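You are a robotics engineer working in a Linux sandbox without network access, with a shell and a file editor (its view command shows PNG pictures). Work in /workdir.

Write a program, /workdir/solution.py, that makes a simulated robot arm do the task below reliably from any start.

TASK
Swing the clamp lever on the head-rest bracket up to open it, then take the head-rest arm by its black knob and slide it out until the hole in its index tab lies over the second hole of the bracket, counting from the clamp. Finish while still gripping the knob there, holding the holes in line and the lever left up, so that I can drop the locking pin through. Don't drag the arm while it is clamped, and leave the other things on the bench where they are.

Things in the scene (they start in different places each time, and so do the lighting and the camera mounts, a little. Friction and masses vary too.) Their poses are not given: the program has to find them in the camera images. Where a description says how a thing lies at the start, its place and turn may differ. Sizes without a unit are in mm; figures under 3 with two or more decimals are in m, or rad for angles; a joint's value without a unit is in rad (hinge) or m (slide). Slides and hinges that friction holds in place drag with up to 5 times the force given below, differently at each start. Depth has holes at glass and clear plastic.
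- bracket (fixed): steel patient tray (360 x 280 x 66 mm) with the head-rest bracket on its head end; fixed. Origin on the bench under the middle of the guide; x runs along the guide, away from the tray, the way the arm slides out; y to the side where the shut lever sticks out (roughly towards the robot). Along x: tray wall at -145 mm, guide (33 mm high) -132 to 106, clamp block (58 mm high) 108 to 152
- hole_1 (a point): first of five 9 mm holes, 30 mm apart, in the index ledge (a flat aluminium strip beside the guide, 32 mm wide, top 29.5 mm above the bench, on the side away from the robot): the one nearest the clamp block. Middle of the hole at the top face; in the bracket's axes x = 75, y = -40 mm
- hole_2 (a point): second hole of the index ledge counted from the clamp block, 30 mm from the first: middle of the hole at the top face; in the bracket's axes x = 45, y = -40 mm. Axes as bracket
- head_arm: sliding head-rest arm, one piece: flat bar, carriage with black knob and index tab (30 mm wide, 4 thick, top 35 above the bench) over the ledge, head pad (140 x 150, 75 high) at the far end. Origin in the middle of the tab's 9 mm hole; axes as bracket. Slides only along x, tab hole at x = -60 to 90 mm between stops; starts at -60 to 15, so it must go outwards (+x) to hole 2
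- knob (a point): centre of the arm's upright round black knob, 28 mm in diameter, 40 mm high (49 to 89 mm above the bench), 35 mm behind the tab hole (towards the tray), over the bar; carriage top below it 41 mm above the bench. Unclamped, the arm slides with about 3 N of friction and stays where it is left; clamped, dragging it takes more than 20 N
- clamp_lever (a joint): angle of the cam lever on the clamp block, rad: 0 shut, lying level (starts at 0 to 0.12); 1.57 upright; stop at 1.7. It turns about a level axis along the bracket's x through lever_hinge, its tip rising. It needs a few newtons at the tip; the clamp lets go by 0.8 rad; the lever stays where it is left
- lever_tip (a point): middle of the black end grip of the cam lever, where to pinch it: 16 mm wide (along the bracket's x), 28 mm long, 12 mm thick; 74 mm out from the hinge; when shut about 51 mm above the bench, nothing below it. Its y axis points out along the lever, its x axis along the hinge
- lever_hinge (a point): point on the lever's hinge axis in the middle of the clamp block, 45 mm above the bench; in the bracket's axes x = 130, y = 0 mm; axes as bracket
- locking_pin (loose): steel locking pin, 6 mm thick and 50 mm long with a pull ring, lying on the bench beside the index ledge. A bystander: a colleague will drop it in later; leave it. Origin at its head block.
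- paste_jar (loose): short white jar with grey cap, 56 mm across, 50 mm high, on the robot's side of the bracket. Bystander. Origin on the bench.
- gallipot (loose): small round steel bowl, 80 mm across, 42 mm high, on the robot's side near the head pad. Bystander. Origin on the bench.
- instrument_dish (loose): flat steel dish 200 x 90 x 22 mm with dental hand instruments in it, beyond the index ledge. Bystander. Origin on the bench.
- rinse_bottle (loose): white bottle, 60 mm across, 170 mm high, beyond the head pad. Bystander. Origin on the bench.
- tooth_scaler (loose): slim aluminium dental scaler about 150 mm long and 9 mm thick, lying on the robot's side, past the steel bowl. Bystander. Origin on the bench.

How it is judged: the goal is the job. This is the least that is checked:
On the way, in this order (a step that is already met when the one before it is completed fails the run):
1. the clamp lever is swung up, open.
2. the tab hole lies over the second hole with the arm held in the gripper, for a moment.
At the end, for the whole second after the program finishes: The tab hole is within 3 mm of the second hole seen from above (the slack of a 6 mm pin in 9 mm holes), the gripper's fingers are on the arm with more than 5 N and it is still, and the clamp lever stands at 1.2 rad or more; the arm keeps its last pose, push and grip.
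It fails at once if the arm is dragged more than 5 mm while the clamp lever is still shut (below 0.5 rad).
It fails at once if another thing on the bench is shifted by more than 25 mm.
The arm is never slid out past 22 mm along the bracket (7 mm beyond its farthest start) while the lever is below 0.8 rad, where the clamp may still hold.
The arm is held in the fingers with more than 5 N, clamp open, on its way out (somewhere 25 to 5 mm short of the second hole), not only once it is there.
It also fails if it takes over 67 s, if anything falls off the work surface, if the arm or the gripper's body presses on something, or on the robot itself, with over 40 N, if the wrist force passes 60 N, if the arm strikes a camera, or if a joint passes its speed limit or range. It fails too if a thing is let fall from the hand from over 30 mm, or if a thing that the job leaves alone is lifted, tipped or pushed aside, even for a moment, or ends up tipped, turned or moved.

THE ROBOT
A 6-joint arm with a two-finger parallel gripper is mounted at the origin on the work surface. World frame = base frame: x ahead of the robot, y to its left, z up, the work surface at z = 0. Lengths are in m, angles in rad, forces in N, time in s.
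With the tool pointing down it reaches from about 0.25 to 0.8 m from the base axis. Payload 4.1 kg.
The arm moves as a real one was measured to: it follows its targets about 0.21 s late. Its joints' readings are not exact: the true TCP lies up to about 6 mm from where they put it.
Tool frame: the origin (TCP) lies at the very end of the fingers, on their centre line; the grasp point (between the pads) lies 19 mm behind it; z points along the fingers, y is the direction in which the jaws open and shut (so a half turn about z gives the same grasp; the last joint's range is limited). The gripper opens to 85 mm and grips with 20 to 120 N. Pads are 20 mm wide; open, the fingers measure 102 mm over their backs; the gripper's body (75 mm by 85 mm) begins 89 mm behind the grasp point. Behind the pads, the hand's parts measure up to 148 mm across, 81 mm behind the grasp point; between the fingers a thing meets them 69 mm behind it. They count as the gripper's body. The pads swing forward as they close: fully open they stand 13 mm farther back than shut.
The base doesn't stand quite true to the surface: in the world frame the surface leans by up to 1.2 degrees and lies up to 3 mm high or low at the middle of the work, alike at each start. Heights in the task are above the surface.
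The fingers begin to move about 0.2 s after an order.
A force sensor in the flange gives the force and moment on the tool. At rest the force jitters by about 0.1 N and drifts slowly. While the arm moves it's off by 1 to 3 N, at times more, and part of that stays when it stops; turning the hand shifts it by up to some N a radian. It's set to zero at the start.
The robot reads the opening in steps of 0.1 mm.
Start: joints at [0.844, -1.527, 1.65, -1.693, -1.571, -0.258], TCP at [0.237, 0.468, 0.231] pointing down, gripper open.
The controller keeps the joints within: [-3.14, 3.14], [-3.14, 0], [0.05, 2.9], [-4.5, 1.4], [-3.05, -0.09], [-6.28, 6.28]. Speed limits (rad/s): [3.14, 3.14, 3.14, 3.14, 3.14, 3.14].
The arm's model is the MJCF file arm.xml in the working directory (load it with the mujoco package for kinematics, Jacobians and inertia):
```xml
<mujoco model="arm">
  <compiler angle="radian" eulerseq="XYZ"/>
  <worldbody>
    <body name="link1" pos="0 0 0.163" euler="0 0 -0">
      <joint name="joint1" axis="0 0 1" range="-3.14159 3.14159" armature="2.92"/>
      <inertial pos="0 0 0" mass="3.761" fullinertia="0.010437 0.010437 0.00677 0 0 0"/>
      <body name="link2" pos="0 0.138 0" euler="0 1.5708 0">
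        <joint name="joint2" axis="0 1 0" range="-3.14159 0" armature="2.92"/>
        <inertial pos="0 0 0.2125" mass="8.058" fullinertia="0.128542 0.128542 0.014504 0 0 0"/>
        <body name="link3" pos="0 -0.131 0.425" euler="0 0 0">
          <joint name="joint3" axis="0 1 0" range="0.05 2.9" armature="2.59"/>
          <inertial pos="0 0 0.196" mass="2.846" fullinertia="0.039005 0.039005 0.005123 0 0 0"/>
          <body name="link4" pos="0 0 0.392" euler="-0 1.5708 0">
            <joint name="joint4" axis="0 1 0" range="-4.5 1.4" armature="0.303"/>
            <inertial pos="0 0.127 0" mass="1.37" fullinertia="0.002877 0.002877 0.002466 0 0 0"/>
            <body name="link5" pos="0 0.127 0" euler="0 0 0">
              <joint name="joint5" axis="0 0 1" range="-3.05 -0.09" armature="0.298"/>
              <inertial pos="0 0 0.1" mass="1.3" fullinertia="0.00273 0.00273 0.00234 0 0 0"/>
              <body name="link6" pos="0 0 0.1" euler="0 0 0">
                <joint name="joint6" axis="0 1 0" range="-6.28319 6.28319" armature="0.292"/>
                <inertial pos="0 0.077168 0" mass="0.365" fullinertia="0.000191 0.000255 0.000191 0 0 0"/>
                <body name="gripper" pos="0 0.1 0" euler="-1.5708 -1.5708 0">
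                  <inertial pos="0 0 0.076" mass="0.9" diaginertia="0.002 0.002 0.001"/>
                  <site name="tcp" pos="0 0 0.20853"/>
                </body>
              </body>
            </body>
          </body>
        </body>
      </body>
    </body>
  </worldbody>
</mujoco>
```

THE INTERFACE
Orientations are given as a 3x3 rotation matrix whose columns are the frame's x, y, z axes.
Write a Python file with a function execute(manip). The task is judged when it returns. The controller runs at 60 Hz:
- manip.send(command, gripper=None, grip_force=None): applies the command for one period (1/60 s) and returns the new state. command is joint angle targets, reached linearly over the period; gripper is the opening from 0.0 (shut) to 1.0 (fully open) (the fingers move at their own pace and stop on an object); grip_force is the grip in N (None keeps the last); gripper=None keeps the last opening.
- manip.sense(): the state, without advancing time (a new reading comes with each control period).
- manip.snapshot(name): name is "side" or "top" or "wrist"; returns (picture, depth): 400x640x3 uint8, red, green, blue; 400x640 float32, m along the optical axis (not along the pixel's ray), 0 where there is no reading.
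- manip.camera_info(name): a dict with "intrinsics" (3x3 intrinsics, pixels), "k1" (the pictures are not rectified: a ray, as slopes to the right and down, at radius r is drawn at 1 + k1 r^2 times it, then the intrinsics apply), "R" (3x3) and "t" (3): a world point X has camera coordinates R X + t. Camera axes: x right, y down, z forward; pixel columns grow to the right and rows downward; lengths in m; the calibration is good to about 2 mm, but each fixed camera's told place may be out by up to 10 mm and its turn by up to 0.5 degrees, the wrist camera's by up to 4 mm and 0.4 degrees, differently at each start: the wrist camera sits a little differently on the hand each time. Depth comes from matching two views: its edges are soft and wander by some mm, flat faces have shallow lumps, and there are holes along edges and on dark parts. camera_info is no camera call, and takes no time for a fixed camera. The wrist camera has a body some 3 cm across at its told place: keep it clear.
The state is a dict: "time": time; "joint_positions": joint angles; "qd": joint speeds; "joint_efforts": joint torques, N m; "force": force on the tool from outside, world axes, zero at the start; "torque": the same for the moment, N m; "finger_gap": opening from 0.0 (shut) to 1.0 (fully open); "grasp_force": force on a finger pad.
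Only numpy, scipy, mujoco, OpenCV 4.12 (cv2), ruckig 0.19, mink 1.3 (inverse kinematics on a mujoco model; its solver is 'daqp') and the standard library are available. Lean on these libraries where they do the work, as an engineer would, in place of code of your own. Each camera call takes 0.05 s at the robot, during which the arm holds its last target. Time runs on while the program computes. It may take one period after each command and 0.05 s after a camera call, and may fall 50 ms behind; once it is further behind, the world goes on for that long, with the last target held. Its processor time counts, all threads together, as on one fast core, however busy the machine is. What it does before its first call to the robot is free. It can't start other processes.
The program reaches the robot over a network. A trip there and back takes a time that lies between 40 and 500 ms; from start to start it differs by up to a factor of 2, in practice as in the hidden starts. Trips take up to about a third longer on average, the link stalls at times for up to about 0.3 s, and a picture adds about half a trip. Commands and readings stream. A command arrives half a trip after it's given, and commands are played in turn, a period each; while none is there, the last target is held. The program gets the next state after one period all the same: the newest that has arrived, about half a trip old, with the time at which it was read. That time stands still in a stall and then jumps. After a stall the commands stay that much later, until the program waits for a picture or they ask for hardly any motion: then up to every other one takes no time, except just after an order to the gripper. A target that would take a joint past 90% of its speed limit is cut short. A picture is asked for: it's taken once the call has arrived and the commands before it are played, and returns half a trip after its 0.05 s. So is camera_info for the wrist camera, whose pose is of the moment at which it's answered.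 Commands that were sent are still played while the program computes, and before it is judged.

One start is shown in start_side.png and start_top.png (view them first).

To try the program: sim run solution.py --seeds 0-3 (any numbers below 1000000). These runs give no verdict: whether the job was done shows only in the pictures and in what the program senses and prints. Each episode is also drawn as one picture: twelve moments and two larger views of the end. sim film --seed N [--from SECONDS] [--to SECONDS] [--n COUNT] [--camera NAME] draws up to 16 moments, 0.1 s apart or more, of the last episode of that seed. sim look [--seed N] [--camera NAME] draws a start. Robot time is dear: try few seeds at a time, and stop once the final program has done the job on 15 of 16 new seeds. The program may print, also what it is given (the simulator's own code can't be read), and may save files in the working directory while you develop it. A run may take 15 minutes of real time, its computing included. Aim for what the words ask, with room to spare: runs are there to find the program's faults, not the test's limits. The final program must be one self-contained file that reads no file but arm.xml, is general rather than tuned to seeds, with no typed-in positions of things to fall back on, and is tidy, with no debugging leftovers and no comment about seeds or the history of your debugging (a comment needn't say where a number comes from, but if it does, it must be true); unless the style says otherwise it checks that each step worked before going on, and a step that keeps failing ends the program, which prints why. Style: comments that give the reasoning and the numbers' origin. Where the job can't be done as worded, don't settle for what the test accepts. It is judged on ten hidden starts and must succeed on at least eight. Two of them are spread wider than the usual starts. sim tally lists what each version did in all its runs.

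View /workdir/start_side.png

View /workdir/start_top.png

```bash
cd /workdir; ls -la; sim --help; sim run --help; sim look --help; sim film --help; nproc; python -V
```

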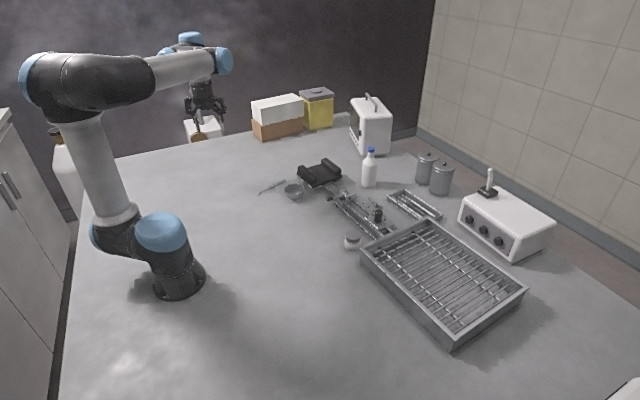

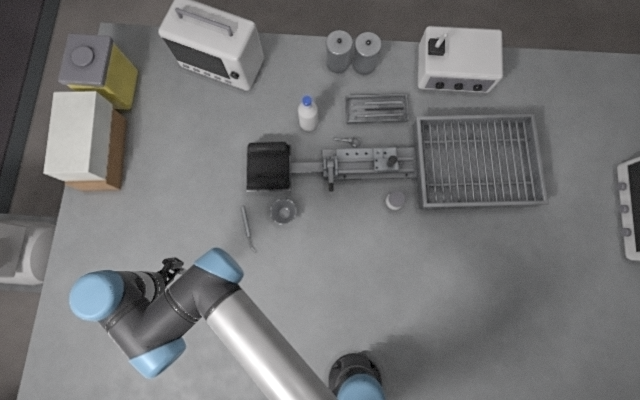

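```text
total 660
drwxr-xr-x  3 agent agent   4096 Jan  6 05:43 .
drwxr-xr-x 23 root  root    4096 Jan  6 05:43 ..
-rw-r--r--  1 agent agent   1909 Jan  1  1970 arm.xml
drwxr-xr-x  2 agent agent   4096 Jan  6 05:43 pics
-rw-r--r--  1 agent agent 330693 Jan  1  1970 start_side.png
-rw-r--r--  1 agent agent 327419 Jan  1  1970 start_top.png
usage: sim [-h] {run,look,film,tally} ...

positional arguments:
  {run,look,film,tally}

options:
  -h, --help            show this help message and exit
usage: sim run [-h] [--seeds SEEDS] [--film] program

positional arguments:
  program

options:
  -h, --help     show this help message and exit
  --seeds SEEDS
  --film
usage: sim look [-h] [--seed SEED] [--camera CAMERA]

options:
  -h, --help       show this help message and exit
  --seed SEED
  --camera CAMERA
usage: sim film [-h] [--seed SEED] [--from START] [--to STOP] [--n N]
                [--camera CAMERA]

options:
  -h, --help       show this help message and exit
  --seed SEED
  --from START
  --to STOP
  --n N
  --camera CAMERA
4
Python 3.13.15
```

```bash
cd /workdir; for s in 1 2 3 4 5 6; do sim look --seed $s --camera top; done; sim look --seed 1 --camera wrist; ls pics
cat > grab.py <<'E'
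import numpy as np, pickle, time
def execute(m):
    d={}
    print(m.sense())
    for c in ("top","side","wrist"):
        d[c]=(m.snapshot(c),m.camera_info(c)); print(c,d[c][1], m.sense()['time'])
    d['s']=m.sense()
    pickle.dump(d,open(f"/workdir/g_{time.time():.0f}.pkl","wb"))
E
sim run grab.py --seeds 0; ls
```

```text
picture: /workdir/pics/look_1.png
picture: /workdir/pics/look_2.png
picture: /workdir/pics/look_3.png
picture: /workdir/pics/look_4.png
picture: /workdir/pics/look_5.png
picture: /workdir/pics/look_6.png
picture: /workdir/pics/look_7.png
look_1.png
look_2.png
look_3.png
look_4.png
look_5.png
look_6.png
look_7.png
seed 0: ran (2.02 s)
  peaks (forces smoothed over 0.04 s; joint_speed as a share of its limit): {'wrist_N': 0.03, 'joint_speed': 0.0}
  printed:
    {'time': 0.0, 'joint_positions': array([ 0.8439  , -1.527096,  1.649604, -1.6932  , -1.5708  , -0.258108]), 'qd': array([ 0.00152765, -0.00090287, -0.00243284, -0.00141545, -0.0023009 ,
           -0.00041388]), 'joint_efforts': array([-3.06978247e-01, -2.44138203e+01, -2.29954617e+01, -2.54791115e+00,
           -4.70951603e-03,  6.18978828e-03]), 'force': array([0., 0., 0.]), 'torque': array([-4.99191770e-05, -7.02378768e-04,  4.24876221e-04]), 'grasp_force': 0.0, 'finger_gap': 1.0004683840749415}
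    top {'intrinsics': array([[389.65670226,   0.        , 319.01018653],
           [  0.        , 389.65670226, 192.07498633],
           [  0.        ,   0.        ,   1.        ]]), 'k1': 0.015938103349279736, 'R': array([[ 0.01900305, -0.99973571,  0.01293841],
           [-0.97874894, -0.02124374, -0.20395886],
           [ 0.20417982, -0.00878761, -0.97889396]]), 't': array([0.10933699, 0.52551891, 1.13256212])} 0.15
    side {'intrinsics': array([[349.6780824 ,   0.        , 321.34422254],
           [  0.        , 349.6780824 , 196.11479107],
           [  0.        ,   0.        ,   1.        ]]), 'k1': -0.032477273707306596, 'R': array([[ 0.90257268, -0.42996356, -0.02222396],
           [-0.27067962, -0.52655096, -0.80590113],
           [ 0.33480607,  0.73339991, -0.59163288]]), 't': array([-0.41515066,  0.25443811,  1.05680087])} 0.375
    wrist {'intrinsics': array([[329.1074999 ,   0.        , 317.89956193],
           [  0.        , 329.1074999 , 197.07678111],
           [  0.        ,   0.        ,   1.        ]]), 'k1': -0.059952830413424925, 'R': array([[ 8.92341479e-01, -4.51360743e-01, -4.05947527e-04],
           [-4.37120948e-01, -8.64412795e-01,  2.48426643e-01],
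           [-1.12480941e-01, -2.21503950e-01, -9.68650628e-01]]), 't': array([-0.01671395,  0.47630456,  0.55486921])} 0.675
1 run
arm.xml
g_1799214250.pkl
grab.py
pics
start_side.png
start_top.png
```

```bash
cd /workdir; python -c "
import cv2,numpy as np
I=[cv2.imread(f'pics/look_{i}.png') for i in range(1,7)]
print(I[0].shape)
cv2.imwrite('m.png',np.vstack([np.hstack(I[i:i+2]) for i in (0,2,4)]))
import pickle,glob
d=pickle.load(open(glob.glob('g_*')[0],'rb'))
(im,dp),ci=d['top']
v,u=np.mgrid[:400,:640];K=ci['intrinsics']
P=np.stack([(u-K[0,2])/K[0,0]*dp,(v-K[1,2])/K[0,0]*dp,dp],-1)
W=(P-ci['t'])@ci['R']
z=cv2.applyColorMap(np.clip((W[...,2]+.02)/.12*255,0,255).astype('u1'),cv2.COLORMAP_TURBO);z[dp==0]=0
a=np.vstack([im[80:260,220:570,::-1],z[80:260,220:570]])
cv2.imwrite('a.png',cv2.resize(a,None,fx=3,fy=3,interpolation=cv2.INTER_NEAREST))
for c in ('top','side','wrist'): print(-d[c][1]['R'].T@d[c][1]['t'])
"
```

View /workdir/m.png

View /workdir/a.png

View /workdir/pics/look_7.png

```text
(400, 640, 3)
[0.28102701 0.13042459 1.21442781]
[ 0.08975151 -0.81958268  0.82106382]
[0.28552947 0.52708545 0.41914088]
```

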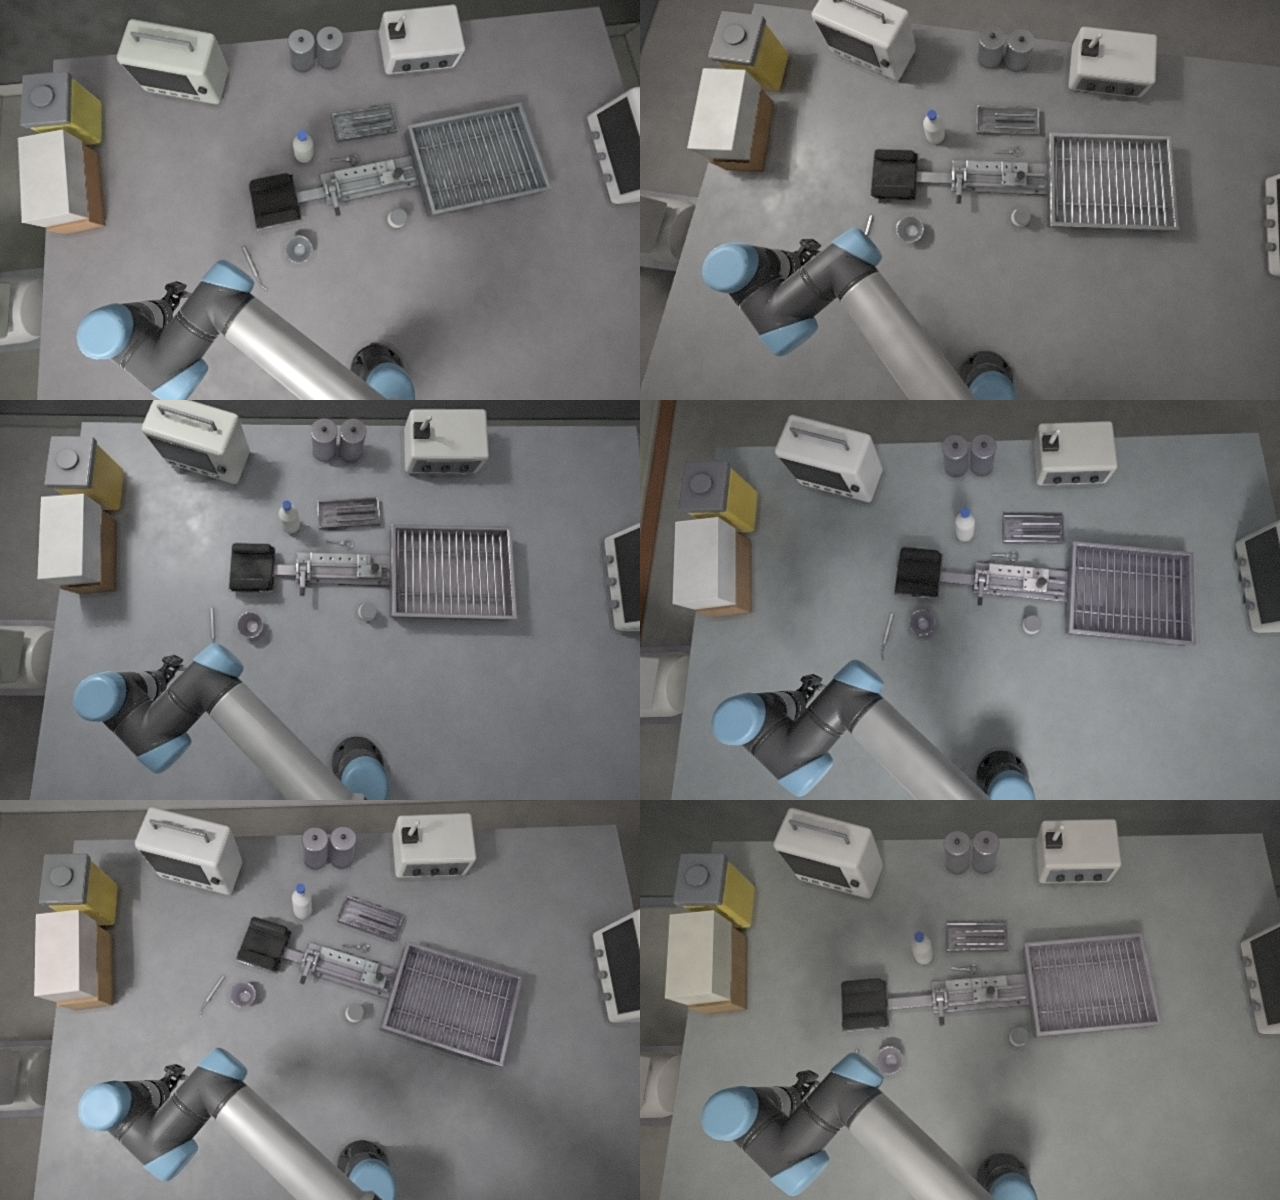

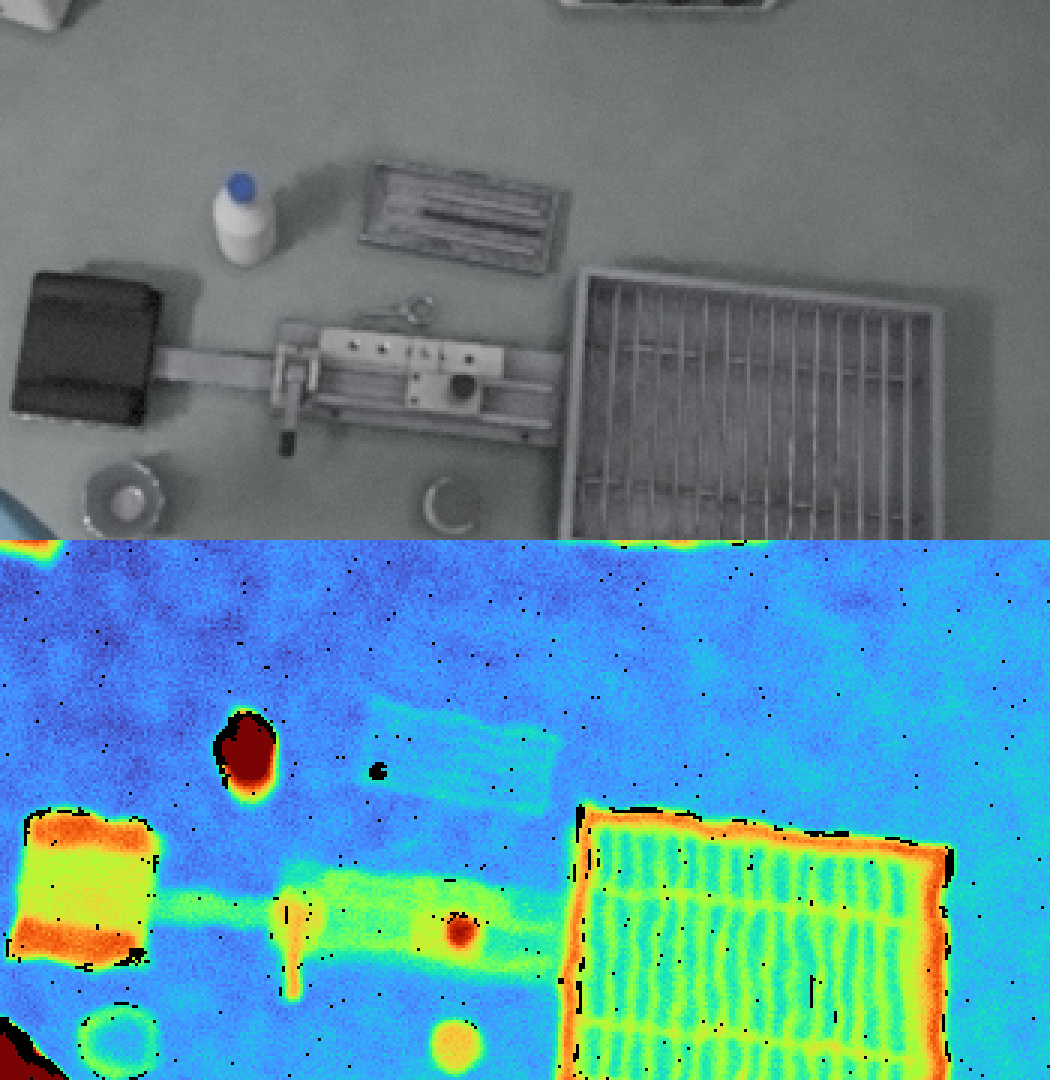

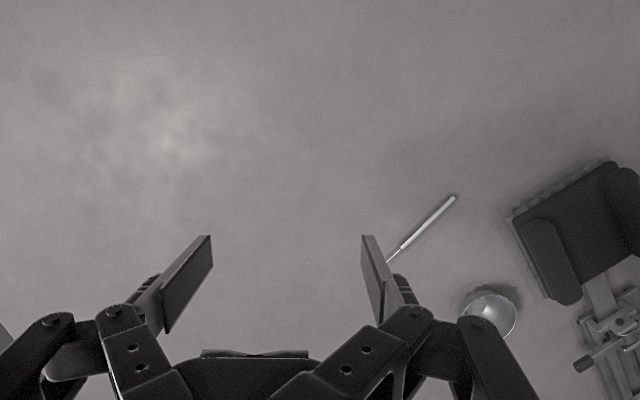

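```bash
cd /workdir; mkdir -p rec; cat > base.py <<'E'
import cv2, mujoco, numpy as np
from scipy.spatial.transform import Rotation, Slerp
cv2.setNumThreads(1)
DT=1/60
class View:
    def __init__(s,pic,depth,info):
        s.pic,s.depth=pic,depth; s.K=np.array(info['intrinsics']); s.dist=np.array([info['k1'],0,0,0.]); s.R=np.array(info['R']); s.t=np.array(info['t']); s.c=-s.R.T@s.t
    def rays(s,uv):
        xy=cv2.undistortPoints(np.asarray(uv,float).reshape(-1,1,2),s.K,s.dist).reshape(-1,2)
        return np.c_[xy,np.ones(len(xy))]@s.R
    def cloud(s,step=1):
        v,u=np.mgrid[:400:step,:640:step].reshape(2,-1); d=s.depth[v,u]; ok=d>0
        return s.c+s.rays(np.c_[u,v][ok])*d[ok,None]
    def project(s,X):
        P=X@s.R.T+s.t; xy=P[...,:2]/P[...,2:]
        xy=xy*(1+s.dist[0]*(xy**2).sum(-1,keepdims=True))
        return xy*s.K[0,0]+s.K[:2,2]
def fit_bench(P):
    A=np.c_[P[:,:2],np.ones(len(P))]; c=np.zeros(3)
    for tol in (.025,.012,.006,.004,.003):
        ok=abs(P[:,2]-A@c)<tol; c=np.linalg.lstsq(A[ok],P[ok,2],rcond=None)[0]
    return c
def coarse(view):
    P=view.cloud(); P=P[(P[:,0]>.15)&(P[:,0]<.95)&(abs(P[:,1])<.75)]
    c=fit_bench(P[::7]); h=P[:,2]-P[:,:2]@c[:2]-c[2]
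    cell=.005; ij=((P[:,:2]-[.15,-.75])/cell).astype(int); n=np.zeros((160,300),'f4'); H=n.copy()
    np.add.at(n,tuple(ij.T),1); np.add.at(H,tuple(ij.T),np.clip(h,0,.08))
    H=cv2.GaussianBlur(H,(0,0),.7)/(cv2.GaussianBlur(n,(0,0),.7)+1e-6)
    H=np.pad(H,60)
    best=(-1,)
    gx,gy=np.mgrid[-110:111,-110:111]*cell
    for yaw in np.radians(np.arange(45,136,2)):
        x=gx*np.cos(yaw)+gy*np.sin(yaw); y=-gx*np.sin(yaw)+gy*np.cos(yaw)
        T=np.zeros_like(x,'f4')
        box=lambda a,b,c,d:(x>a)&(x<b)&(y>c)&(y<d)
        for b,z in (((-.505,-.145,-.14,.14),.06),((-.493,-.157,-.128,.128),.025),((-.145,.106,-.056,.03),.03),((.108,.152,-.03,.03),.055),((.122,.138,0,.088),.05),((.152,.2,-.015,.015),.028)):
            T[box(*b)]=z
        M=box(-.53,-.12,-.165,.165)|box(-.145,.2,-.08,.09)
        T=cv2.GaussianBlur(T,(0,0),.8); T=((T-T[M].mean())*M).astype('f4')
        S=cv2.matchTemplate(H,T,cv2.TM_CCORR); Mf=M.astype('f4')
        var=cv2.matchTemplate(H*H,Mf,cv2.TM_CCORR)-cv2.matchTemplate(H,Mf,cv2.TM_CCORR)**2/M.sum()
        S/=np.sqrt(np.maximum(var,1e-2))*np.linalg.norm(T)
        i=np.unravel_index(S.argmax(),S.shape)
        if S[i]>best[0]: best=(S[i],yaw,(np.array(i)+50.5)*cell+[.15,-.75])
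    return best,c,H
class Arm:
    def __init__(s,m):
        s.m=m; s.model=mujoco.MjModel.from_xml_path('arm.xml'); s.d=mujoco.MjData(s.model); s.q=np.array(m.sense()['joint_positions'])
    def fk(s,q):
        s.d.qpos[:]=q; mujoco.mj_kinematics(s.model,s.d); mujoco.mj_comPos(s.model,s.d)
        return s.d.site_xpos[0].copy(),s.d.site_xmat[0].reshape(3,3).copy()
    def ik(s,p,R,q):
        J=np.zeros((6,6))
        for _ in range(20):
            p0,R0=s.fk(q); e=np.r_[p-p0,Rotation.from_matrix(R@R0.T).as_rotvec()]
            if abs(e).max()<1e-5: break
            mujoco.mj_jacSite(s.model,s.d,J[:3],J[3:],0); q=q+np.linalg.solve(J,e)
        return q
    def move(s,p,R,T):
        p0,R0=s.fk(s.q); sl=Slerp([0,1],Rotation.from_matrix([R0,R]))
        for u in np.linspace(0,1,int(T*60))[1:]:
            a=min(1,u**3*(10-15*u+6*u*u)); s.q=s.ik(p0+a*(p-p0),sl(a).as_matrix(),s.q); s.m.send(s.q)
    def hold(s,T,**k):
        for _ in range(int(T*60)): s.m.send(s.q,**k)
E
cat base.py > grab.py; cat >> grab.py <<'E'
import pickle,time
def execute(m):
    a=Arm(m); rec=[]
    def snap(n):
        p,d=m.snapshot(n); i=m.camera_info(n); s=m.sense(); rec.append((n,p,d,i,s,a.q.copy())); return View(p,d,i)
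    (sc,yaw,xy),c,H=coarse(snap('top')); print(sc,np.degrees(yaw),xy,c,m.sense()['time'],a.fk(a.q))
    B=Rotation.from_euler('z',yaw).as_matrix(); o=np.r_[xy,0]
    R0=a.fk(a.q)[1]
    R=B@np.array([[0,1,0],[1,0,0],[0,0,-1.]])
    if R[:,0]@R0[:,0]<0 and abs(R[:,0]@R0[:,0])>0.01: R=R@np.diag([-1,-1,1.])
    print(B.T@R)
    a.move(o+B@[.04,.02,.23],R,2.5); a.hold(.7); snap('wrist')
    a.move(o+B@[.04,.02,.13],R,1.5); a.hold(.7); snap('wrist')
    a.hold(1.5,gripper=0.,grip_force=20); snap('wrist')
    a.hold(1.5,gripper=.55); snap('wrist')
    a.move(o+B@[.13,.074,.11],R,1.5); a.hold(.7); snap('wrist')
    a.move(o+B@[-.04,.0,.12],R,1.5); a.hold(.7); snap('wrist')
    pickle.dump((rec,o,B),open(f"/workdir/rec/g_{time.time():.0f}.pkl","wb"))
E
python -c "
from base import *
import pickle,glob,time
d=pickle.load(open(glob.glob('g_*')[0],'rb'))
t=time.time();print(coarse(View(*d['top'][0],d['top'][1]))[:2],time.time()-t)
" && sim run grab.py --seeds 0-1
```

```text
((np.float32(0.6564232), np.float64(1.4835298641951802), array([ 0.4725, -0.0125])), array([-0.01558761, -0.01014044,  0.01284165])) 0.5274543762207031
seed 0: ran (16.72 s, 0.58 s of it while the program computed)
  peaks (forces smoothed over 0.04 s; joint_speed as a share of its limit): {'wrist_N': 0.57, 'joint_speed': 0.28}
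  printed:
    0.6564232 85.0 [ 0.4725 -0.0125] [-0.01558761 -0.01014044  0.01284165] 0.7167 (array([0.23719589, 0.4683452 , 0.23114848]), array([[ 4.51802383e-01,  8.92118043e-01, -6.81911354e-05],
           [ 8.92118039e-01, -4.51802387e-01, -8.75473523e-05],
           [-1.08911490e-04, -2.12804396e-05, -9.99999994e-01]]))
    [[ 6.84992489e-18 -1.00000000e+00  0.00000000e+00]
     [-1.00000000e+00  6.84992489e-18  0.00000000e+00]
     [ 0.00000000e+00  0.00000000e+00 -1.00000000e+00]]
seed 1: ran (16.61 s, 0.48 s of it while the program computed)
  peaks (forces smoothed over 0.04 s; joint_speed as a share of its limit): {'wrist_N': 0.65, 'joint_speed': 0.3}
  printed:
    0.5748442 97.0 [ 0.5475 -0.0575] [-0.01211511 -0.00274246 -0.00474358] 0.6333 (array([0.23719589, 0.4683452 , 0.23114848]), array([[ 4.51813088e-01,  8.92112621e-01, -6.81911553e-05],
           [ 8.92112617e-01, -4.51813093e-01, -8.75473916e-05],
           [-1.08911790e-04, -2.12791327e-05, -9.99999994e-01]]))
    [[-2.24193969e-20 -1.00000000e+00  0.00000000e+00]
     [-1.00000000e+00 -2.24193969e-20  0.00000000e+00]
     [ 0.00000000e+00  0.00000000e+00 -1.00000000e+00]]
seed 0 drawn, picture: /workdir/pics/film_3_0.png
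seed 1 drawn, picture: /workdir/pics/film_3_1.png
2 run
```

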